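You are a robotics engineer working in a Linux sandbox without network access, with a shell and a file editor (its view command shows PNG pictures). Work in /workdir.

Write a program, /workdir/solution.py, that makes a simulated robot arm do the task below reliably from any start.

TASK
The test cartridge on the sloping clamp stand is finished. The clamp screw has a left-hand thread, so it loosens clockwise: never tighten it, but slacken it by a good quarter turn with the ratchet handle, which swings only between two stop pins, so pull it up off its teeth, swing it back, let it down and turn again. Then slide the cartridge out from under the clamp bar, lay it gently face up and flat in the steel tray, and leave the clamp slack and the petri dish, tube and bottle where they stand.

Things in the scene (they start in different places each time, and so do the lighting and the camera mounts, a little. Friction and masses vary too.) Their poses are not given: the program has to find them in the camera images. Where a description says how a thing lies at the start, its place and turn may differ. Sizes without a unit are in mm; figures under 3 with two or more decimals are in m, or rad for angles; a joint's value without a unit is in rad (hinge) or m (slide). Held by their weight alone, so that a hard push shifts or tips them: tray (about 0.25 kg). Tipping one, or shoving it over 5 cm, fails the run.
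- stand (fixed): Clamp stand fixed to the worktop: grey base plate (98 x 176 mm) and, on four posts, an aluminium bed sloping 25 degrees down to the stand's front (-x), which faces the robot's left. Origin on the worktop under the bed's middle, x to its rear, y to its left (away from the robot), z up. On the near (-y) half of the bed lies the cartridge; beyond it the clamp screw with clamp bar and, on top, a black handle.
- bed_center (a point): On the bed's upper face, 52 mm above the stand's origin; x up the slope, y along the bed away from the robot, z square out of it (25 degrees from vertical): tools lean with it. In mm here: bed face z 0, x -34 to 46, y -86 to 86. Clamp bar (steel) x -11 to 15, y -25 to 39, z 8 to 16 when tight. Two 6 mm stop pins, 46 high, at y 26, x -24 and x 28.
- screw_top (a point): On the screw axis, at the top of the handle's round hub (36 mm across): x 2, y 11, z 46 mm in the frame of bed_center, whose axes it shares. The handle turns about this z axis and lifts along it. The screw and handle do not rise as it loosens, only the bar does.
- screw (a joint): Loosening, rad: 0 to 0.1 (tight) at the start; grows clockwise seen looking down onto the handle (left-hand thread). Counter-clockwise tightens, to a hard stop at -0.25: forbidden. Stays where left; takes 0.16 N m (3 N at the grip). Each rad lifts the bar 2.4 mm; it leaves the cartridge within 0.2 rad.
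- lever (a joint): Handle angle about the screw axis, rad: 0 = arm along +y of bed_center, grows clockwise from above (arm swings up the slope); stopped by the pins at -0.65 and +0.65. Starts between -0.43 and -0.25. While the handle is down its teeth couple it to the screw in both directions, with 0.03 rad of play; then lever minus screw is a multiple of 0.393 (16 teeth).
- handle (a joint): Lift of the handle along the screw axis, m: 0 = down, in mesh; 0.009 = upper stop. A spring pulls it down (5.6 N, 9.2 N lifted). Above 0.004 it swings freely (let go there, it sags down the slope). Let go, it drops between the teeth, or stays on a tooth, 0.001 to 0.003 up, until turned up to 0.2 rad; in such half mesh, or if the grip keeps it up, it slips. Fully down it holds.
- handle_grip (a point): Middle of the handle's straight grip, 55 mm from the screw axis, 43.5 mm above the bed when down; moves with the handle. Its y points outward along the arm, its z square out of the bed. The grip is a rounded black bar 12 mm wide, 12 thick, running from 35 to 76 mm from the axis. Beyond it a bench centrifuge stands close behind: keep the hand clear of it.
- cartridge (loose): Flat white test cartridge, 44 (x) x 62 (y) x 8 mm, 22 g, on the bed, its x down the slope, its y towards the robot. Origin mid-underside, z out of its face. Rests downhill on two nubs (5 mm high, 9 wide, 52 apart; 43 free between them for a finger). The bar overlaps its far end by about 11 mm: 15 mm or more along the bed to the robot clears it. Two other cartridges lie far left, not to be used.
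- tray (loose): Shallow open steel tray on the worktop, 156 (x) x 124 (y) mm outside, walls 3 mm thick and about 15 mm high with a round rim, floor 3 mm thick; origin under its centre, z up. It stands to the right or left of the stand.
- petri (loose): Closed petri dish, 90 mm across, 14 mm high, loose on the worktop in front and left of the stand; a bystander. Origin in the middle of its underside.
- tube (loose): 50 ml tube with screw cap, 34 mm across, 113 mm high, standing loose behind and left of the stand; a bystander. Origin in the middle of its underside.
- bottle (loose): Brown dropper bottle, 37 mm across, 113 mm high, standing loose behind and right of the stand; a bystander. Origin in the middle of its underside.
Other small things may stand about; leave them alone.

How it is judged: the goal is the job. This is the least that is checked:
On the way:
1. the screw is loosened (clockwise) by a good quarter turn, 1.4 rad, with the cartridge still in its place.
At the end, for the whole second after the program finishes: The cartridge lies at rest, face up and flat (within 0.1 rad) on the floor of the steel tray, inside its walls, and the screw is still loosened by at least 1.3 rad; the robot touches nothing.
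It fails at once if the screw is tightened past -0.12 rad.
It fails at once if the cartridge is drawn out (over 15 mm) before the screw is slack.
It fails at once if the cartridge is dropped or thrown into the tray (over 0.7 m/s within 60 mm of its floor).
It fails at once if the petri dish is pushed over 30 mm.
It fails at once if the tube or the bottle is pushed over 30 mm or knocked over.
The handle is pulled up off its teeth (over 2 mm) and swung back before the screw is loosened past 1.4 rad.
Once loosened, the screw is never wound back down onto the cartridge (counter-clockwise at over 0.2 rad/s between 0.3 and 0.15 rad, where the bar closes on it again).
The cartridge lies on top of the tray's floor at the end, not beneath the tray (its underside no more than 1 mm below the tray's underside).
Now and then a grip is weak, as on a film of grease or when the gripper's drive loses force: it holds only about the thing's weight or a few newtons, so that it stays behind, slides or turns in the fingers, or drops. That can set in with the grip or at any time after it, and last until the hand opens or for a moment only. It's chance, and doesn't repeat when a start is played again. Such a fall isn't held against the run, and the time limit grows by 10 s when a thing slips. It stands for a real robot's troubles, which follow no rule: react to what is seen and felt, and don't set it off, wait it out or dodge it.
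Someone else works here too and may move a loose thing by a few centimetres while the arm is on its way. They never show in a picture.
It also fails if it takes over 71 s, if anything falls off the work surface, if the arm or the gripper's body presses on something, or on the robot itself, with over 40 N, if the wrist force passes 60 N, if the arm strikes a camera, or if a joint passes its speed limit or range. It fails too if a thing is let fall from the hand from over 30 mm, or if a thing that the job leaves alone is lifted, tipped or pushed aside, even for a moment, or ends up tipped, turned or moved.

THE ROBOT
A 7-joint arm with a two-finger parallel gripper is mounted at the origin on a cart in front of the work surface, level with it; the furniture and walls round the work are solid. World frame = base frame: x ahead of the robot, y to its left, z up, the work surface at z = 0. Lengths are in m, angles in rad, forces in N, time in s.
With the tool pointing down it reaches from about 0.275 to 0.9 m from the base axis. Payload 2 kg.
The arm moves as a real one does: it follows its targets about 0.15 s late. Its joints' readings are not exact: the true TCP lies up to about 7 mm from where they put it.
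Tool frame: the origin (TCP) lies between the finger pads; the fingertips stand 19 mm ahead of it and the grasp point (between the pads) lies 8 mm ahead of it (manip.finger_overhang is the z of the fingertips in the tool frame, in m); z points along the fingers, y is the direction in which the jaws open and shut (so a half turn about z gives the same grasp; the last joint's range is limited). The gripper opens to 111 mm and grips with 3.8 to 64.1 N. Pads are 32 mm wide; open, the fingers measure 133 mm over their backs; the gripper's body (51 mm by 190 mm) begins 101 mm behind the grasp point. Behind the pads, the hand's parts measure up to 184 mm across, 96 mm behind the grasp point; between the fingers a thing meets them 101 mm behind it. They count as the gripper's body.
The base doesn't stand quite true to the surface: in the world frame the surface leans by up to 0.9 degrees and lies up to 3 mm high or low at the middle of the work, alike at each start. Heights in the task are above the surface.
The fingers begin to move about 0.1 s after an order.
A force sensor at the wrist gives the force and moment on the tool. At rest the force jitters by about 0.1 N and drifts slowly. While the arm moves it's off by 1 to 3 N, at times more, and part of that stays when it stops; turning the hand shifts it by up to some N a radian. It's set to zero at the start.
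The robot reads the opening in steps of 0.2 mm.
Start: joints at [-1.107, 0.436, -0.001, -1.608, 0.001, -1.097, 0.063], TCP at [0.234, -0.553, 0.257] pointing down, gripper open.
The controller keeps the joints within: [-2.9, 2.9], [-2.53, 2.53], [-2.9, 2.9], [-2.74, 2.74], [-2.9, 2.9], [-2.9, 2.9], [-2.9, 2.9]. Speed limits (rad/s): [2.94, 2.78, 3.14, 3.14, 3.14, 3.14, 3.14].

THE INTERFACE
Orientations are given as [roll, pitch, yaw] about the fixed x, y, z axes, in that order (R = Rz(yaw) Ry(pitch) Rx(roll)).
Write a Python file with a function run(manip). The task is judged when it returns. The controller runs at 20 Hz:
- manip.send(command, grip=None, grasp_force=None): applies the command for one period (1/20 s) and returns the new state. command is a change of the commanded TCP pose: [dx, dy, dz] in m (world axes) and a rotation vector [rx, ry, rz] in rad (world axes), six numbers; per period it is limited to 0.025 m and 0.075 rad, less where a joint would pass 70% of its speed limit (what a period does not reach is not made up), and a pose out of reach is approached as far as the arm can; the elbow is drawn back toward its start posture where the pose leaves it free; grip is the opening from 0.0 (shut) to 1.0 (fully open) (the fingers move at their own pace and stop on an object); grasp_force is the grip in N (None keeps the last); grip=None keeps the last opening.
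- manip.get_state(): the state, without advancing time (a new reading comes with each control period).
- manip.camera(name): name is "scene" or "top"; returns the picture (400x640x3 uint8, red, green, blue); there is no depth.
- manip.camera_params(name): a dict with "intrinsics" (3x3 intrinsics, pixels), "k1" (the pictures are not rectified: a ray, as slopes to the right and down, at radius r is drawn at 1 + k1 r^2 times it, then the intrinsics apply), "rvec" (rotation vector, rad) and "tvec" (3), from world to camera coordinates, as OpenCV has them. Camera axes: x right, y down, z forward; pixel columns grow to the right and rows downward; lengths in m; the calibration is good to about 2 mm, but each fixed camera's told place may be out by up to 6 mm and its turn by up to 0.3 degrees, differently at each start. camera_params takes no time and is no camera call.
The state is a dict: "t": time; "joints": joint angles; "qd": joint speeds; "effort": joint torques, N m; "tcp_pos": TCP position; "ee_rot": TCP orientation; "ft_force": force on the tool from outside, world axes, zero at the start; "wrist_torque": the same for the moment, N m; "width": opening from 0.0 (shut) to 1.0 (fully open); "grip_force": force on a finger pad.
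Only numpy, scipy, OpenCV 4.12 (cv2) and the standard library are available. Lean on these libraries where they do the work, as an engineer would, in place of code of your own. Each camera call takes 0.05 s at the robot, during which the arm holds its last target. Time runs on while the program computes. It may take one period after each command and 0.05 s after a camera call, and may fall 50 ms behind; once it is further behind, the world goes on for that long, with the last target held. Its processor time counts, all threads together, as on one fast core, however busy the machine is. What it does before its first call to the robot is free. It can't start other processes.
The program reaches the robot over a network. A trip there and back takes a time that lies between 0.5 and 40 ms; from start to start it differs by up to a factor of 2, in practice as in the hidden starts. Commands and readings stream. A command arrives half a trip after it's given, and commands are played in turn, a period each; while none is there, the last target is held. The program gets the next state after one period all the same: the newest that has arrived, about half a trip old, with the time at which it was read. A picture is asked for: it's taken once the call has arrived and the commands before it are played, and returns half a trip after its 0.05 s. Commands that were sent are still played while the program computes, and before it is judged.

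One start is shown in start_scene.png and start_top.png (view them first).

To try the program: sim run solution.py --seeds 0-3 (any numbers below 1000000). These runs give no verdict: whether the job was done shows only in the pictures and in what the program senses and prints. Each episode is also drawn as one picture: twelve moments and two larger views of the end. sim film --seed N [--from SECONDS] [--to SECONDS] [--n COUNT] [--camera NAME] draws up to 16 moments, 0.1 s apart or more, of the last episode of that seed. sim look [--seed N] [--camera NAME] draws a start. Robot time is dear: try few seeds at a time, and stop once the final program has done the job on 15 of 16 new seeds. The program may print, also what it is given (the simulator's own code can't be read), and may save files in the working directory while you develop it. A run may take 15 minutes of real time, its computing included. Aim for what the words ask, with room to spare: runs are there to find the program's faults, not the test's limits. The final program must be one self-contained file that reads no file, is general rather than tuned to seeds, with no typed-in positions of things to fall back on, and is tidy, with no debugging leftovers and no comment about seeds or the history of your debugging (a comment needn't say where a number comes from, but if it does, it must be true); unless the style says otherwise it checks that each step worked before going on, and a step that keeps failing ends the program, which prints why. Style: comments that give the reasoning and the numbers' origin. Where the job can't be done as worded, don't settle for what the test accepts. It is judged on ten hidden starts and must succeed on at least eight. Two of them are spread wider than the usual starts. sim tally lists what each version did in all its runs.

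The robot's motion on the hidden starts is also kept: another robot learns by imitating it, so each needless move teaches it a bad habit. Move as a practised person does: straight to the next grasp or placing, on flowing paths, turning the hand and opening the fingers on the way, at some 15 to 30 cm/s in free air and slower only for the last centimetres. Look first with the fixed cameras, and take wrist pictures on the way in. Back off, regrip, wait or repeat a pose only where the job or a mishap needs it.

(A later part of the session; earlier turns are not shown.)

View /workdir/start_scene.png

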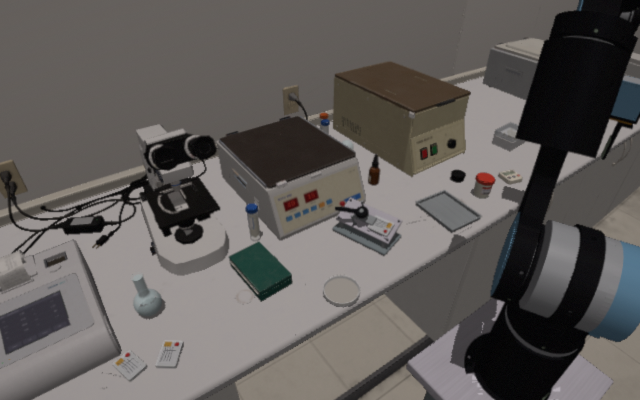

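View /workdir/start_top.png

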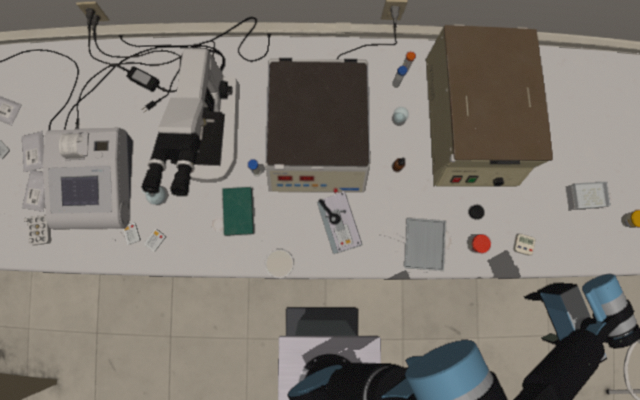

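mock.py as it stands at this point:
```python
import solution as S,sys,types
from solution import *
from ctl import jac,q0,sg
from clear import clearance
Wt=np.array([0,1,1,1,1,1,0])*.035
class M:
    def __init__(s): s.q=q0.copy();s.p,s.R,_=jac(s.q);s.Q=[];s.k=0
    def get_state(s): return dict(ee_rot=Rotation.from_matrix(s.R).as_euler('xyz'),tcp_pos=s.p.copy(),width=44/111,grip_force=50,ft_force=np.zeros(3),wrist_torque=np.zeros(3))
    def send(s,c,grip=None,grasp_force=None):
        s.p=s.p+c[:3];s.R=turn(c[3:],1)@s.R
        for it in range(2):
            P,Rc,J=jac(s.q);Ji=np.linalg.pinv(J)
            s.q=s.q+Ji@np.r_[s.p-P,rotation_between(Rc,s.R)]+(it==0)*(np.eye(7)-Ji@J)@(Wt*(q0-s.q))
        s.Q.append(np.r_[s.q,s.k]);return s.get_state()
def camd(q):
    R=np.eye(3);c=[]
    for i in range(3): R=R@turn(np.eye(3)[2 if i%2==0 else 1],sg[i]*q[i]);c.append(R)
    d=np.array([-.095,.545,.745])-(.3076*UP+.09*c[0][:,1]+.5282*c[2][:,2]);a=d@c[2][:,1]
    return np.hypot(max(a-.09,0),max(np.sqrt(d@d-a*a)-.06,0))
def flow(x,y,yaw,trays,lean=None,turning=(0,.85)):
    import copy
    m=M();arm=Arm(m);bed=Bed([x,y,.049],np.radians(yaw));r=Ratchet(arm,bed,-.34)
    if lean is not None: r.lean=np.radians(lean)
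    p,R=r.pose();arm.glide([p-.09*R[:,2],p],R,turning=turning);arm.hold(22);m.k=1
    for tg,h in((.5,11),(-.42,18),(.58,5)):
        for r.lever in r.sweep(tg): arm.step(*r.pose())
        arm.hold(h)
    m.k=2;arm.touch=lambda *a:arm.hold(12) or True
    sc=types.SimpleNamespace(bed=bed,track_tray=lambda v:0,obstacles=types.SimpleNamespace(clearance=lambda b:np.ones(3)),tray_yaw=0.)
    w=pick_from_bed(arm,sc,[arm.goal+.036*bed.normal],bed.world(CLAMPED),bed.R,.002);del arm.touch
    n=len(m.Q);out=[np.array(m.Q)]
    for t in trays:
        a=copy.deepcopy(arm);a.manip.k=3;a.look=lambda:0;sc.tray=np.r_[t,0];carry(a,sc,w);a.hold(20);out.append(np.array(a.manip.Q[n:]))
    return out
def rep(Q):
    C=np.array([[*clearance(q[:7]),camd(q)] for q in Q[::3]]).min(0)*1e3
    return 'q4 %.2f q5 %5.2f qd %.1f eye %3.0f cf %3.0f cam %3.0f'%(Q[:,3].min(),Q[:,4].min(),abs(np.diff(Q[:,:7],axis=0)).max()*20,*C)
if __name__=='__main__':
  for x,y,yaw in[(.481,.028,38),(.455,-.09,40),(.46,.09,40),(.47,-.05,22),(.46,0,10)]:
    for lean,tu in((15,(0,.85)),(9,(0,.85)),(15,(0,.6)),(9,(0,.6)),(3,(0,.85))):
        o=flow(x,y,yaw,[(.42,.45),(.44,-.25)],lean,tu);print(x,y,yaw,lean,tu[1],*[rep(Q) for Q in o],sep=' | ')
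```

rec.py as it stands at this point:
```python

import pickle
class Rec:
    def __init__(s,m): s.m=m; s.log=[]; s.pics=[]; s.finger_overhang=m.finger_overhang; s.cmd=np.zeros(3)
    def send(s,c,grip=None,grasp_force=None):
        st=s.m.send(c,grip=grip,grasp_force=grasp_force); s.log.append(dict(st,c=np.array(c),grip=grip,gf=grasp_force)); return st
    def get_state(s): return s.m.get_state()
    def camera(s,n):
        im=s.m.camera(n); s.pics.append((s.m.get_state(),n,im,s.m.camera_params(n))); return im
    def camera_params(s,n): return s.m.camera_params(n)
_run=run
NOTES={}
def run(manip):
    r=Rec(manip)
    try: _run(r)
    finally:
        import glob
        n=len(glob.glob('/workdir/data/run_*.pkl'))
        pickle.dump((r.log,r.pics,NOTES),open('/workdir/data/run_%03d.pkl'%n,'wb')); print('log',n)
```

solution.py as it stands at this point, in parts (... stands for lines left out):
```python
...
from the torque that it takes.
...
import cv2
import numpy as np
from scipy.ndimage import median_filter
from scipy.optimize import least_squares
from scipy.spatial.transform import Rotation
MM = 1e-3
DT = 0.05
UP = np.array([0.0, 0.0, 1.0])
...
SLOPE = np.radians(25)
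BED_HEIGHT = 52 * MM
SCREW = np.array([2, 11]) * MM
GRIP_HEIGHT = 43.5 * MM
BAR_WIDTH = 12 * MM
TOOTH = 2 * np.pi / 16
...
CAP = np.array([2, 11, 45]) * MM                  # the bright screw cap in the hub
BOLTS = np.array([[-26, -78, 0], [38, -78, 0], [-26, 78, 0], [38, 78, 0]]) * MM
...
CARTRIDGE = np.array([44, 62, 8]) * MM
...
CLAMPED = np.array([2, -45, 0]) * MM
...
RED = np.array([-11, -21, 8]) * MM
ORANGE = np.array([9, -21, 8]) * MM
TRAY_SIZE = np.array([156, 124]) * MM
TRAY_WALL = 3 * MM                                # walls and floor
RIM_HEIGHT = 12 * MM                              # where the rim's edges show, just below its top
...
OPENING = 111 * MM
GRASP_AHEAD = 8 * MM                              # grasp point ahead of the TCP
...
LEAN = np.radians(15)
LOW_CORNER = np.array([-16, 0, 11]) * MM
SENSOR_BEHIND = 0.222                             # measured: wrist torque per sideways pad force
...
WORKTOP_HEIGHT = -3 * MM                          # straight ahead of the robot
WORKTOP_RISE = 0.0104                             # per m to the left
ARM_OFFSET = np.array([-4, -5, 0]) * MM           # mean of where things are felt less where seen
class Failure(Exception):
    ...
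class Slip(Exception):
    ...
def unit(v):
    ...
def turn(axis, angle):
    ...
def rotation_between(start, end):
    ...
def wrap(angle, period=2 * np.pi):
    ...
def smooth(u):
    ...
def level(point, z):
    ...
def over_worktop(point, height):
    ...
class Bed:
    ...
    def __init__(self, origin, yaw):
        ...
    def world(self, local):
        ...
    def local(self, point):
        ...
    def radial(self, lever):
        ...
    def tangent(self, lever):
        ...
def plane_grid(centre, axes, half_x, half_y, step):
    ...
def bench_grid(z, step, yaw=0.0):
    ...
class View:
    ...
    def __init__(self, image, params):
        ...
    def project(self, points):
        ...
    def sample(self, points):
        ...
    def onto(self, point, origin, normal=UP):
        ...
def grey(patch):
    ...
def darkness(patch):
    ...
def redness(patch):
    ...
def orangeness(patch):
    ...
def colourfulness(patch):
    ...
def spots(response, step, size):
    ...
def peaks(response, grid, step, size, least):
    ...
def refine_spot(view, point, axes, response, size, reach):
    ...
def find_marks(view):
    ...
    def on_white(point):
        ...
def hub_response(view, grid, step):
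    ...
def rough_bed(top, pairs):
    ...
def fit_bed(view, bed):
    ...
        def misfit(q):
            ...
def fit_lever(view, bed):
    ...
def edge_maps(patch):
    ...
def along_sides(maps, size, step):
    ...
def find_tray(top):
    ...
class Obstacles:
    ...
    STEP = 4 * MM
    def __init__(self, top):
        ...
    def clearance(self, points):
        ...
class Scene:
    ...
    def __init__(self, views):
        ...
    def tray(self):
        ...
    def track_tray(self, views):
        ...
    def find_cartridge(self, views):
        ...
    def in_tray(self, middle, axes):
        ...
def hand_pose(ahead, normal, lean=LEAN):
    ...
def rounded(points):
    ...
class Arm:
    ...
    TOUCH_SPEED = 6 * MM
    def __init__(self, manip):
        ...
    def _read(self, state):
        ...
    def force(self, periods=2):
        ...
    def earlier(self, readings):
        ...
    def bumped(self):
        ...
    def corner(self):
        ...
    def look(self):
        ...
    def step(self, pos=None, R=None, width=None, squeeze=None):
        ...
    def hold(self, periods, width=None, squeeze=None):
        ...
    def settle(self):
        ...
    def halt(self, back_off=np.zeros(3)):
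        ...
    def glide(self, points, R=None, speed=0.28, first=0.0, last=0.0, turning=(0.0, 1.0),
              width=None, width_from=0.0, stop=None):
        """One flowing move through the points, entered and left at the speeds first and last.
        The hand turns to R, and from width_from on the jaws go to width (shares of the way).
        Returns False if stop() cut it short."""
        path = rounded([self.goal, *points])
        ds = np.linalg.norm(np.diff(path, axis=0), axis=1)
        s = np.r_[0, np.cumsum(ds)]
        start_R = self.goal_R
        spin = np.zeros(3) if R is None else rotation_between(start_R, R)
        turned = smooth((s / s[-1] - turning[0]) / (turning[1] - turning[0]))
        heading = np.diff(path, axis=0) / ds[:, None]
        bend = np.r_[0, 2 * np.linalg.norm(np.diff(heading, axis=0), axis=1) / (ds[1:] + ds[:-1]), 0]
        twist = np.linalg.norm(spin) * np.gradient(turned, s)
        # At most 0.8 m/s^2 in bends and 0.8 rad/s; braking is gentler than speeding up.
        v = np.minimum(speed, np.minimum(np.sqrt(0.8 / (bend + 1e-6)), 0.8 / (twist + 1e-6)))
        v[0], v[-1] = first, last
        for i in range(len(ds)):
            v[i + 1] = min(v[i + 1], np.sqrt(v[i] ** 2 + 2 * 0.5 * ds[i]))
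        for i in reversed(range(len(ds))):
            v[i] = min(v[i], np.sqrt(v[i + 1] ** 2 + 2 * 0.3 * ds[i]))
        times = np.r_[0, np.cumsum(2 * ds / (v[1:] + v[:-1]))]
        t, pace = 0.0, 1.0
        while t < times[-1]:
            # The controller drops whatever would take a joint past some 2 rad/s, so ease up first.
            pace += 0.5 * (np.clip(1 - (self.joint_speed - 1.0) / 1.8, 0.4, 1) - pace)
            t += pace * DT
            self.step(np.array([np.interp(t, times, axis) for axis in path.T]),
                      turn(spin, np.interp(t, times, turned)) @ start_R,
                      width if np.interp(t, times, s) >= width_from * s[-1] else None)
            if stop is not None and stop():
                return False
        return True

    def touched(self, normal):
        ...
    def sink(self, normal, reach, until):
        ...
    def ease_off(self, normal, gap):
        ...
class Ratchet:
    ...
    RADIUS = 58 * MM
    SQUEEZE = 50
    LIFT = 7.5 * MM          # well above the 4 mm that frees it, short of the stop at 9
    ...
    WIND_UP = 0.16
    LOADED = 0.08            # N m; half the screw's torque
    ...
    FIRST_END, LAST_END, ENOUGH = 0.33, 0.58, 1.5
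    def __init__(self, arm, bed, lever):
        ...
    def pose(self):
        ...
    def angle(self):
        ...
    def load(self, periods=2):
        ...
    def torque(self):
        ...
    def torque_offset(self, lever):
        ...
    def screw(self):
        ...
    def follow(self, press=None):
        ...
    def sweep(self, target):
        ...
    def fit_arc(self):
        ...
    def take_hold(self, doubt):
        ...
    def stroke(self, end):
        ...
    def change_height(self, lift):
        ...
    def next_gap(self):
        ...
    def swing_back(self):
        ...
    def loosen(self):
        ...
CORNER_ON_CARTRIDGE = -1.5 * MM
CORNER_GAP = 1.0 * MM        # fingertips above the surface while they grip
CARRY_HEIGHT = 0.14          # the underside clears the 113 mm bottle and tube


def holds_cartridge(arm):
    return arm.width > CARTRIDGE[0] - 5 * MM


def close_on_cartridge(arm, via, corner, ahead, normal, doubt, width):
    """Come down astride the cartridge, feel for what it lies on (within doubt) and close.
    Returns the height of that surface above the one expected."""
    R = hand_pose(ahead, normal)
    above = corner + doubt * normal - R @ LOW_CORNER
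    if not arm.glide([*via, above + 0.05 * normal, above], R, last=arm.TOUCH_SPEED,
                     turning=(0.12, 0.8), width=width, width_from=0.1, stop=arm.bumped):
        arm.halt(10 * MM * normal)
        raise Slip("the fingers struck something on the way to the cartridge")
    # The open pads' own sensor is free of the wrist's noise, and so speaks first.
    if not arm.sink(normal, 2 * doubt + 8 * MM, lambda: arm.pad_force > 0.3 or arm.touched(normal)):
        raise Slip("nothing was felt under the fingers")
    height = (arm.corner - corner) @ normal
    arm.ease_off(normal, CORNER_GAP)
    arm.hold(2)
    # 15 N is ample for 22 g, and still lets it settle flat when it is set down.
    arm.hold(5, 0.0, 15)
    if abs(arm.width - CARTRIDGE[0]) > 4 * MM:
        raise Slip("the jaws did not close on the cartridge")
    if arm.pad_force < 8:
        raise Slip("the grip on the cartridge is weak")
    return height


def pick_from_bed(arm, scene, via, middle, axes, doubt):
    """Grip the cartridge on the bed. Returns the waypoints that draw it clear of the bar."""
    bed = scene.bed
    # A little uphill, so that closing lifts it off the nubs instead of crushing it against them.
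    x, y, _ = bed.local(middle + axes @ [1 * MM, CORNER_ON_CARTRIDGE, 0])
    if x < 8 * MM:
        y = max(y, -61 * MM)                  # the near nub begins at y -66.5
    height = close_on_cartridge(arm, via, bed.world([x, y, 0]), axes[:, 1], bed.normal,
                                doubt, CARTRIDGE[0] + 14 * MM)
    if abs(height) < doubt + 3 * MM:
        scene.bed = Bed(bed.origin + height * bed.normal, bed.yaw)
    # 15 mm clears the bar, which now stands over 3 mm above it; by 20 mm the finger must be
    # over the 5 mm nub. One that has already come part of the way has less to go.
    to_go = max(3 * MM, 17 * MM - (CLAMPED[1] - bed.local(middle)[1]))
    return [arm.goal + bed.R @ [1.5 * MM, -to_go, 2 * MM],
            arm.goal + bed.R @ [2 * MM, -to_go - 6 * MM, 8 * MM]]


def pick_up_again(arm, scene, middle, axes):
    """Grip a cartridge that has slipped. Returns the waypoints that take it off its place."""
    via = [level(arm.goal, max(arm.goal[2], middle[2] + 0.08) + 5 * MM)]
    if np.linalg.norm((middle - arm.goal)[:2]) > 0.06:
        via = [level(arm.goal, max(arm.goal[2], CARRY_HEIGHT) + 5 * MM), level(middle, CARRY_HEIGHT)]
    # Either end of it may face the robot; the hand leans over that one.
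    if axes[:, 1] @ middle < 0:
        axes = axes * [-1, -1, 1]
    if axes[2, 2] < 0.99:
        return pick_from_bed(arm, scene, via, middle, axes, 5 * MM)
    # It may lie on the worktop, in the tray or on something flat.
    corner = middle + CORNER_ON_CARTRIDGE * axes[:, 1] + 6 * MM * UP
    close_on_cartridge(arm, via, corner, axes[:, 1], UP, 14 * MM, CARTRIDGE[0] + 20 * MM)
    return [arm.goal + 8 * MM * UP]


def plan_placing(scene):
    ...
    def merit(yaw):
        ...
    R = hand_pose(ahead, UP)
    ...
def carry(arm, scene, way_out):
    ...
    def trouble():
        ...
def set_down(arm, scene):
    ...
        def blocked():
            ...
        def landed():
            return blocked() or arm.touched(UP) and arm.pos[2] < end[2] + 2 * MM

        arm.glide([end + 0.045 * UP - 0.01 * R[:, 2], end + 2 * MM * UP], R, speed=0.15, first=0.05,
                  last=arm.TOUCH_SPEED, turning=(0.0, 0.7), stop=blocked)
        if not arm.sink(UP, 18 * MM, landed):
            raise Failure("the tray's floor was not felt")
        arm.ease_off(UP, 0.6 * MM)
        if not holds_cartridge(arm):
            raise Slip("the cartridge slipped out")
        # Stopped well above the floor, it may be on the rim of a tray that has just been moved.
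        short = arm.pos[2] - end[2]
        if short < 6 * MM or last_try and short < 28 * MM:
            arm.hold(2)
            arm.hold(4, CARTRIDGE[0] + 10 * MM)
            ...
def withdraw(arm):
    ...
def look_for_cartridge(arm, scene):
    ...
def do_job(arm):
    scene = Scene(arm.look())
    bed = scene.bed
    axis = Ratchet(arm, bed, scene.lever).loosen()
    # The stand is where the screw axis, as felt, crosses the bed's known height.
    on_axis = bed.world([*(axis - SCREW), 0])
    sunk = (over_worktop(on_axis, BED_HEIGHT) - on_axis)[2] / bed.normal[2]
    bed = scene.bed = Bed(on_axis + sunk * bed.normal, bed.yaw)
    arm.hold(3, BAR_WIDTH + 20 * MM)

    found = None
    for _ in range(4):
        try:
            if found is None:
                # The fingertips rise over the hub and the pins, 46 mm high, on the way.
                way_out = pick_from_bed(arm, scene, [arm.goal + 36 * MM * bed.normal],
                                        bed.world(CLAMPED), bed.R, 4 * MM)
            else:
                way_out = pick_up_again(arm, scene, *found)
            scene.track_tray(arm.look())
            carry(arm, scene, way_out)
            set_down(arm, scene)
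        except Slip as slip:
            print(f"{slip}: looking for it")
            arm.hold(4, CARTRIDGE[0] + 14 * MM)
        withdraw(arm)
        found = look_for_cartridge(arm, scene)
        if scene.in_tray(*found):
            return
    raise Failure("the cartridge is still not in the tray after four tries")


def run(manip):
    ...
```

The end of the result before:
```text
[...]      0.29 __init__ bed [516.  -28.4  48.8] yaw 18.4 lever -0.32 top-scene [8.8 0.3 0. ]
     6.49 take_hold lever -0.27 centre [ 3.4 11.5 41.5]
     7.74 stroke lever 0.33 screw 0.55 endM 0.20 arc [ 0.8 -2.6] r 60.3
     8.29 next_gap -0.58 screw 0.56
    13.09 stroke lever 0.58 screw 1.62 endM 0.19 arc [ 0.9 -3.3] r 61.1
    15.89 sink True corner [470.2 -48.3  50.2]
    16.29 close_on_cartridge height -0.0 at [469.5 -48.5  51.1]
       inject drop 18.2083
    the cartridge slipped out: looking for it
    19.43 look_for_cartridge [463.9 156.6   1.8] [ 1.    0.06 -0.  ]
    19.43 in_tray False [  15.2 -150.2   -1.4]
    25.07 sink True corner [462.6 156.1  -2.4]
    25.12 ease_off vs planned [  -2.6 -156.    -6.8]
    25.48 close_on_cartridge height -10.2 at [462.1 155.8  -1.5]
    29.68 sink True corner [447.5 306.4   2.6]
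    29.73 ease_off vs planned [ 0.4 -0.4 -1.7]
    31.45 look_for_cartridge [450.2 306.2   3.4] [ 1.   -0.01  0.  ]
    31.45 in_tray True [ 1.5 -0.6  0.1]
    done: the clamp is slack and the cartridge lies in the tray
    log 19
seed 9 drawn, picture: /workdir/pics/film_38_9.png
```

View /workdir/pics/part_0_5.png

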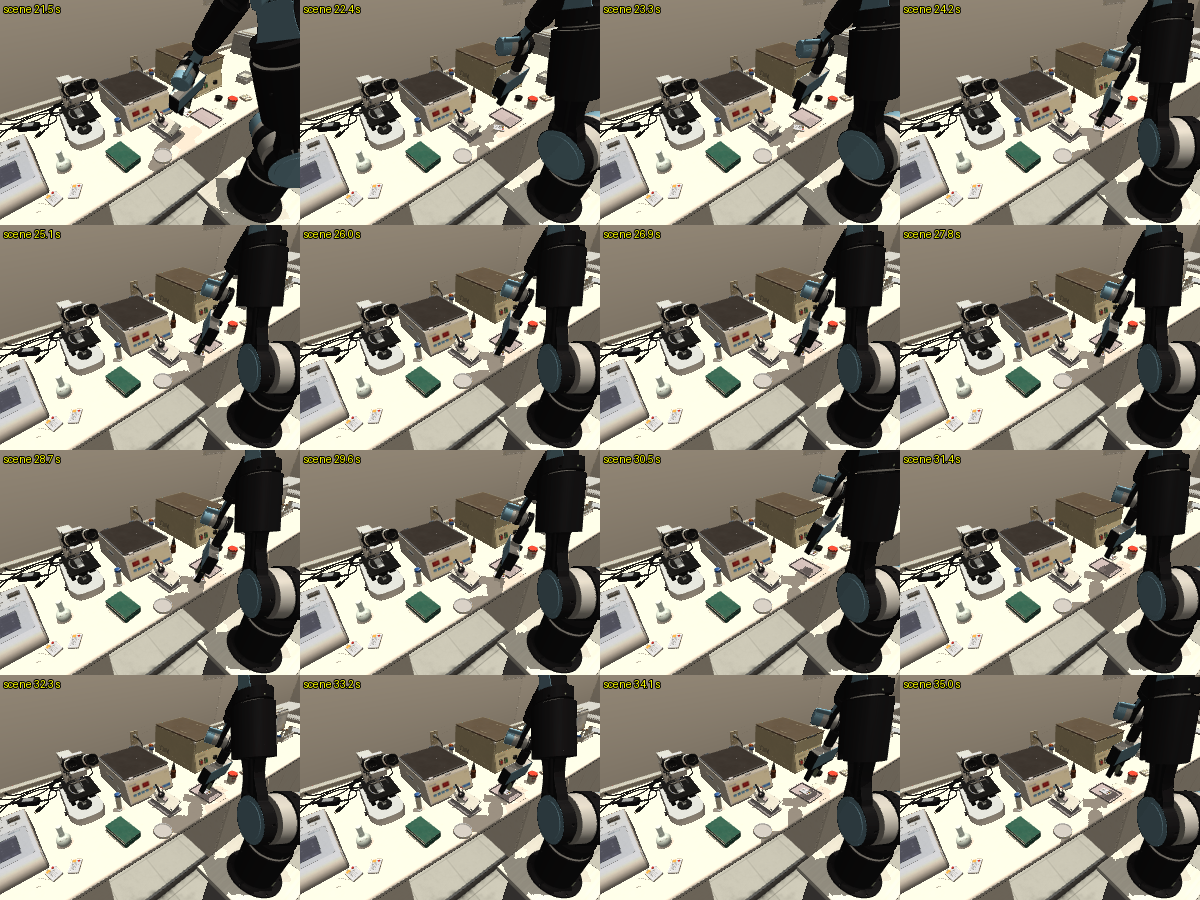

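```bash
cd /workdir; python3 - <<'E'
s=open('solution.py').read()
def rep(a,b):
    global s
    assert s.count(a)==1,a
    s=s.replace(a,b)
rep("0.8 / (twist + 1e-6)","1.1 / (twist + 1e-6)")
rep("and 0.8 rad/s;","and 1.1 rad/s;")
rep('''def close_on_cartridge(arm, via, corner, ahead, normal, doubt, width):
    """Come down astride the cartridge, feel for what it lies on (within doubt) and close.
    Returns the height of that surface above the one expected."""''','''def close_on_cartridge(arm, via, corner, ahead, normal, doubt, span=CARTRIDGE[0]):
    """Come down astride the cartridge, feel for what it lies on (within doubt) and close.
    Returns the height of that surface above the one expected."""
    width = span + 14 * MM''')
rep("if abs(arm.width - CARTRIDGE[0]) > 4 * MM:","if abs(arm.width - span) > 4 * MM:")
rep('''axes[:, 1], bed.normal,
                                doubt, CARTRIDGE[0] + 14 * MM)''','''axes[:, 1], bed.normal, doubt)''')
rep("def pick_up_again(arm, scene, middle, axes):","def pick_up_again(arm, scene, middle, axes, by_ends):")
rep('''    """Grip a cartridge that has slipped. Returns the waypoints that take it off its place."""''','''    """Grip a cartridge that has slipped, by its sides or else by its ends.
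    Returns the waypoints that take it off its place."""''')
rep('''    corner = middle + CORNER_ON_CARTRIDGE * axes[:, 1] + 6 * MM * UP
    close_on_cartridge(arm, via, corner, axes[:, 1], UP, 14 * MM, CARTRIDGE[0] + 20 * MM)
''','''    ahead, span = axes[:, 1], CARTRIDGE[0]
    if by_ends:
        ahead, span = axes[:, 0] * np.sign(axes[:, 0] @ middle), CARTRIDGE[1]
    corner = middle + CORNER_ON_CARTRIDGE * ahead + 6 * MM * UP
    close_on_cartridge(arm, via, corner, ahead, UP, 12 * MM, span)
''')
rep("arm.hold(4, CARTRIDGE[0] + 10 * MM)","arm.hold(4, arm.width + 10 * MM)")
rep("arm.hold(4, CARTRIDGE[0] + 14 * MM)","arm.hold(4, max(arm.width, CARTRIDGE[0]) + 14 * MM)")
rep('''    for _ in range(4):
        try:''','''    for attempt in range(4):
        try:''')
rep('''                way_out = pick_up_again(arm, scene, *found)
''','''                # If one regrasp has failed, a wall probably kept a finger from its side.
                way_out = pick_up_again(arm, scene, *found, by_ends=attempt == 2)
''')
rep('''    axis = Ratchet(arm, bed, scene.lever).loosen()
''','''    ratchet = Ratchet(arm, bed, scene.lever)
    axis = ratchet.loosen()
    print(f"screw loosened to about {ratchet.screw():.2f} rad")
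''')
open('solution.py','w').write(s)
m=open('mock.py').read()
m=m.replace("def get_state(s): return dict(","def get_state(s): return dict(qd=(s.Q[-3][:7]-s.Q[-4][:7])*20 if len(s.Q)>4 else np.zeros(7),")
m=m.replace("arm.glide([p-.09*R[:,2],p],R,turning=turning)","ab=p-.09*R[:,2];mid=(arm.goal+ab)/2;arm.glide([mid+.1*unit(level(mid,0)),ab,p],R,turning=(0,.5))").replace("((.5,11),(-.42,18),(.58,5))","((.33,11),(-.58,18),(.58,5))").replace("arm.touch=","arm.sink=").replace("del arm.touch","del arm.sink").replace("grip_force=50","grip_force=15")
m=m.replace("carry(a,sc,w);a.hold(20)","carry(a,sc,w);e,R=plan_placing(sc);a.hold(4);a.glide([e+.045*UP,e],speed=.15);a.hold(20)")
m=m[:m.index("if __name__")]+'''
def job(g):
    o=flow(*g,[(.41,.46),(.545,.38),(.42,-.25)]);return '%s '%(g,)+' | '.join(rep(Q) for Q in o)
if __name__=='__main__':
    import itertools,multiprocessing as mp
    for l in mp.Pool(4).map(job,list(itertools.product((.455,.52),(-.1,0,.085),(-30,0,22,42)))): print(l)
'''
open('mock.py','w').write(m)
E
OMP_NUM_THREADS=1 python3 mock.py; python3 - <<'E'
import pickle,numpy as np
for r in range(4,20):
    log=pickle.load(open('/workdir/data/run_%03d.pkl'%r,'rb'))[0]
    F=np.array([s['ft_force'] for s in log]);P=np.array([s['tcp_pos'] for s in log]);v=np.r_[0,np.linalg.norm(np.diff(P,axis=0),axis=1)*20]
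    d=np.array([F[i]-F[i-7:i-1].mean(0) for i in range(8,len(F))]);n=np.linalg.norm(d,axis=1)
    t=np.array([s['t'] for s in log])[8:];m=(v[8:]>.08)&((t<5)|(t>17.5))
    print(r,'free-air jump max %.1f'%n[m].max(),end='; ')
E
```

```text
(0.455, -0.1, -30) q4 -2.20 q5 -0.64 qd 0.8 eye 163 cf  47 cam 299 | q4 -2.22 q5 -0.43 qd 0.5 eye 149 cf 137 cam 135 | q4 -2.22 q5 -0.43 qd 0.5 eye  42 cf  99 cam 226 | q4 -2.31 q5 -0.44 qd 2.2 eye 224 cf 137 cam 274
(0.455, -0.1, 0) q4 -2.36 q5 -0.85 qd 1.0 eye 177 cf  74 cam 226 | q4 -2.39 q5 -0.03 qd 0.6 eye 150 cf 163 cam 112 | q4 -2.39 q5 -0.01 qd 0.6 eye  42 cf  99 cam 164 | q4 -2.39 q5 -0.04 qd 2.6 eye 278 cf 137 cam 226
(0.455, -0.1, 22) q4 -2.48 q5 -0.96 qd 1.2 eye 196 cf  84 cam 244 | q4 -2.51 q5  0.05 qd 1.0 eye 150 cf 162 cam  98 | q4 -2.51 q5  0.07 qd 0.9 eye  43 cf  99 cam 135 | q4 -2.51 q5  0.14 qd 2.5 eye 322 cf 137 cam 307
(0.455, -0.1, 42) q4 -2.56 q5 -0.93 qd 1.6 eye 225 cf  95 cam 263 | q4 -2.60 q5  0.00 qd 2.0 eye 150 cf 155 cam  95 | q4 -2.60 q5  0.00 qd 1.9 eye  42 cf  99 cam 123 | q4 -2.60 q5  0.00 qd 1.3 eye 372 cf 137 cam 410
(0.455, 0, -30) q4 -2.14 q5 -0.65 qd 0.8 eye  83 cf  47 cam 266 | q4 -2.16 q5 -0.42 qd 0.5 eye 142 cf 137 cam 137 | q4 -2.16 q5 -0.42 qd 0.4 eye  43 cf  99 cam 228 | q4 -2.34 q5 -0.47 qd 1.8 eye 158 cf 137 cam 250
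(0.455, 0, 0) q4 -2.32 q5 -0.87 qd 1.0 eye 135 cf  74 cam 168 | q4 -2.34 q5 -0.20 qd 0.6 eye 150 cf 163 cam 119 | q4 -2.34 q5 -0.20 qd 0.6 eye  42 cf  99 cam 146 | q4 -2.35 q5 -0.23 qd 1.8 eye 248 cf 137 cam 147
(0.455, 0, 22) q4 -2.45 q5 -0.95 qd 1.1 eye 156 cf  84 cam 162 | q4 -2.47 q5  0.02 qd 0.7 eye 150 cf 162 cam 103 | q4 -2.47 q5  0.04 qd 0.7 eye  42 cf  99 cam 147 | q4 -2.47 q5  0.05 qd 1.9 eye 295 cf 137 cam 179
(0.455, 0, 42) q4 -2.82 q5 -2.59 qd 2.0 eye 234 cf  95 cam 303 | q4 -2.88 q5 -2.31 qd 2.6 eye 150 cf 155 cam 192 | q4 -2.88 q5 -2.31 qd 2.7 eye  43 cf  99 cam 282 | q4 -2.88 q5 -2.42 qd 2.8 eye 376 cf 137 cam 415
(0.455, 0.085, -30) q4 -2.15 q5 -0.66 qd 0.8 eye  26 cf  47 cam 245 | q4 -2.06 q5 -0.38 qd 0.4 eye  98 cf 137 cam 139 | q4 -2.06 q5 -0.38 qd 0.4 eye  42 cf  99 cam 230 | q4 -2.35 q5 -0.46 qd 1.7 eye  98 cf 137 cam 233
(0.455, 0.085, 0) q4 -2.33 q5 -0.80 qd 0.9 eye  87 cf  74 cam 144 | q4 -2.27 q5 -0.38 qd 0.6 eye 150 cf 163 cam 126 | q4 -2.27 q5 -0.38 qd 0.5 eye  42 cf  99 cam 128 | q4 -2.38 q5 -0.41 qd 1.6 eye 195 cf 137 cam 128
(0.455, 0.085, 22) q4 -2.38 q5 -0.86 qd 1.0 eye 123 cf  84 cam 116 | q4 -2.40 q5 -0.11 qd 0.7 eye 150 cf 162 cam 109 | q4 -2.40 q5 -0.11 qd 0.7 eye  43 cf  99 cam 111 | q4 -2.40 q5 -0.11 qd 1.6 eye 263 cf 137 cam 111
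(0.455, 0.085, 42) q4 -2.48 q5 -1.19 qd 1.9 eye 170 cf  95 cam 120 | q4 -2.50 q5  0.06 qd 0.8 eye 150 cf 155 cam  96 | q4 -2.50 q5  0.09 qd 0.8 eye  42 cf  99 cam 124 | q4 -2.50 q5  0.11 qd 1.5 eye 302 cf 137 cam 196
(0.52, -0.1, -30) q4 -2.06 q5 -0.61 qd 0.8 eye 145 cf -13 cam 340 | q4 -2.08 q5 -0.45 qd 0.5 eye 130 cf  76 cam 136 | q4 -2.08 q5 -0.45 qd 0.4 eye  42 cf  76 cam 228 | q4 -2.27 q5 -0.45 qd 2.0 eye 179 cf  76 cam 315
(0.52, -0.1, 0) q4 -2.22 q5 -0.70 qd 0.8 eye 154 cf  13 cam 270 | q4 -2.25 q5 -0.11 qd 0.5 eye 141 cf 102 cam 116 | q4 -2.25 q5 -0.11 qd 0.5 eye  42 cf  99 cam 185 | q4 -2.25 q5 -0.11 qd 2.2 eye 243 cf 102 cam 264
(0.52, -0.1, 22) q4 -2.34 q5 -0.74 qd 1.0 eye 169 cf  23 cam 283 | q4 -2.36 q5  0.02 qd 0.8 eye 144 cf 102 cam 102 | q4 -2.36 q5  0.04 qd 0.7 eye  43 cf  99 cam 147 | q4 -2.36 q5  0.06 qd 2.0 eye 286 cf 102 cam 325
(0.52, -0.1, 42) q4 -2.41 q5 -0.59 qd 1.3 eye 197 cf  34 cam 297 | q4 -2.44 q5  0.03 qd 1.5 eye 145 cf  94 cam  97 | q4 -2.44 q5  0.03 qd 1.4 eye  42 cf  94 cam 134 | q4 -2.44 q5  0.03 qd 1.0 eye 336 cf  94 cam 421
(0.52, 0, -30) q4 -2.04 q5 -0.63 qd 0.8 eye  55 cf -13 cam 303 | q4 -2.02 q5 -0.43 qd 0.4 eye 107 cf  76 cam 138 | q4 -2.02 q5 -0.43 qd 0.4 eye  42 cf  76 cam 230 | q4 -2.29 q5 -0.45 qd 1.7 eye 115 cf  76 cam 282
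(0.52, 0, 0) q4 -2.21 q5 -0.73 qd 0.8 eye  89 cf  13 cam 214 | q4 -2.22 q5 -0.28 qd 0.5 eye 136 cf 102 cam 122 | q4 -2.22 q5 -0.28 qd 0.5 eye  42 cf  99 cam 190 | q4 -2.29 q5 -0.28 qd 1.7 eye 203 cf 102 cam 191
(0.52, 0, 22) q4 -2.31 q5 -0.78 qd 1.0 eye 107 cf  23 cam 206 | q4 -2.33 q5 -0.03 qd 0.6 eye 141 cf 102 cam 106 | q4 -2.33 q5 -0.03 qd 0.6 eye  43 cf  99 cam 156 | q4 -2.33 q5 -0.03 qd 1.6 eye 245 cf 102 cam 215
(0.52, 0, 42) q4 -2.39 q5 -0.80 qd 1.5 eye 130 cf  34 cam 208 | q4 -2.42 q5  0.06 qd 1.0 eye 142 cf  94 cam  96 | q4 -2.42 q5  0.08 qd 0.9 eye  42 cf  94 cam 128 | q4 -2.42 q5  0.09 qd 1.4 eye 272 cf  94 cam 316
(0.52, 0.085, -30) q4 -2.07 q5 -0.64 qd 0.7 eye -17 cf -13 cam 278 | q4 -1.95 q5 -0.39 qd 0.4 eye  52 cf  76 cam 138 | q4 -1.93 q5 -0.39 qd 0.5 eye  42 cf  76 cam 230 | q4 -2.31 q5 -0.44 qd 1.7 eye  52 cf  76 cam 262
(0.52, 0.085, 0) q4 -2.25 q5 -0.74 qd 0.8 eye  40 cf  13 cam 189 | q4 -2.16 q5 -0.42 qd 0.5 eye 128 cf 102 cam 128 | q4 -2.16 q5 -0.42 qd 0.5 eye  43 cf  99 cam 170 | q4 -2.32 q5 -0.42 qd 1.5 eye 143 cf 102 cam 170
(0.52, 0.085, 22) q4 -2.29 q5 -0.75 qd 0.9 eye  73 cf  23 cam 160 | q4 -2.28 q5 -0.17 qd 0.6 eye 138 cf 102 cam 111 | q4 -2.28 q5 -0.17 qd 0.6 eye  42 cf  99 cam 148 | q4 -2.32 q5 -0.17 qd 1.5 eye 215 cf 102 cam 148
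(0.52, 0.085, 42) q4 -2.36 q5 -0.87 qd 1.5 eye 109 cf  34 cam 158 | q4 -2.37 q5  0.05 qd 0.8 eye 140 cf  94 cam  98 | q4 -2.37 q5  0.05 qd 0.8 eye  42 cf  94 cam 131 | q4 -2.37 q5  0.05 qd 1.3 eye 244 cf  94 cam 229
4 free-air jump max 4.5; 5 free-air jump max 4.1; 6 free-air jump max 6.5; 7 free-air jump max 3.5; 8 free-air jump max 4.7; 9 free-air jump max 5.2; 10 free-air jump max 3.9; 11 free-air jump max 4.1; 12 free-air jump max 3.5; 13 free-air jump max 4.4; 14 free-air jump max 4.4; 15 free-air jump max 4.8; 16 free-air jump max 4.2; 17 free-air jump max 3.8; 18 free-air jump max 4.2; 19 free-air jump max 3.8;
```

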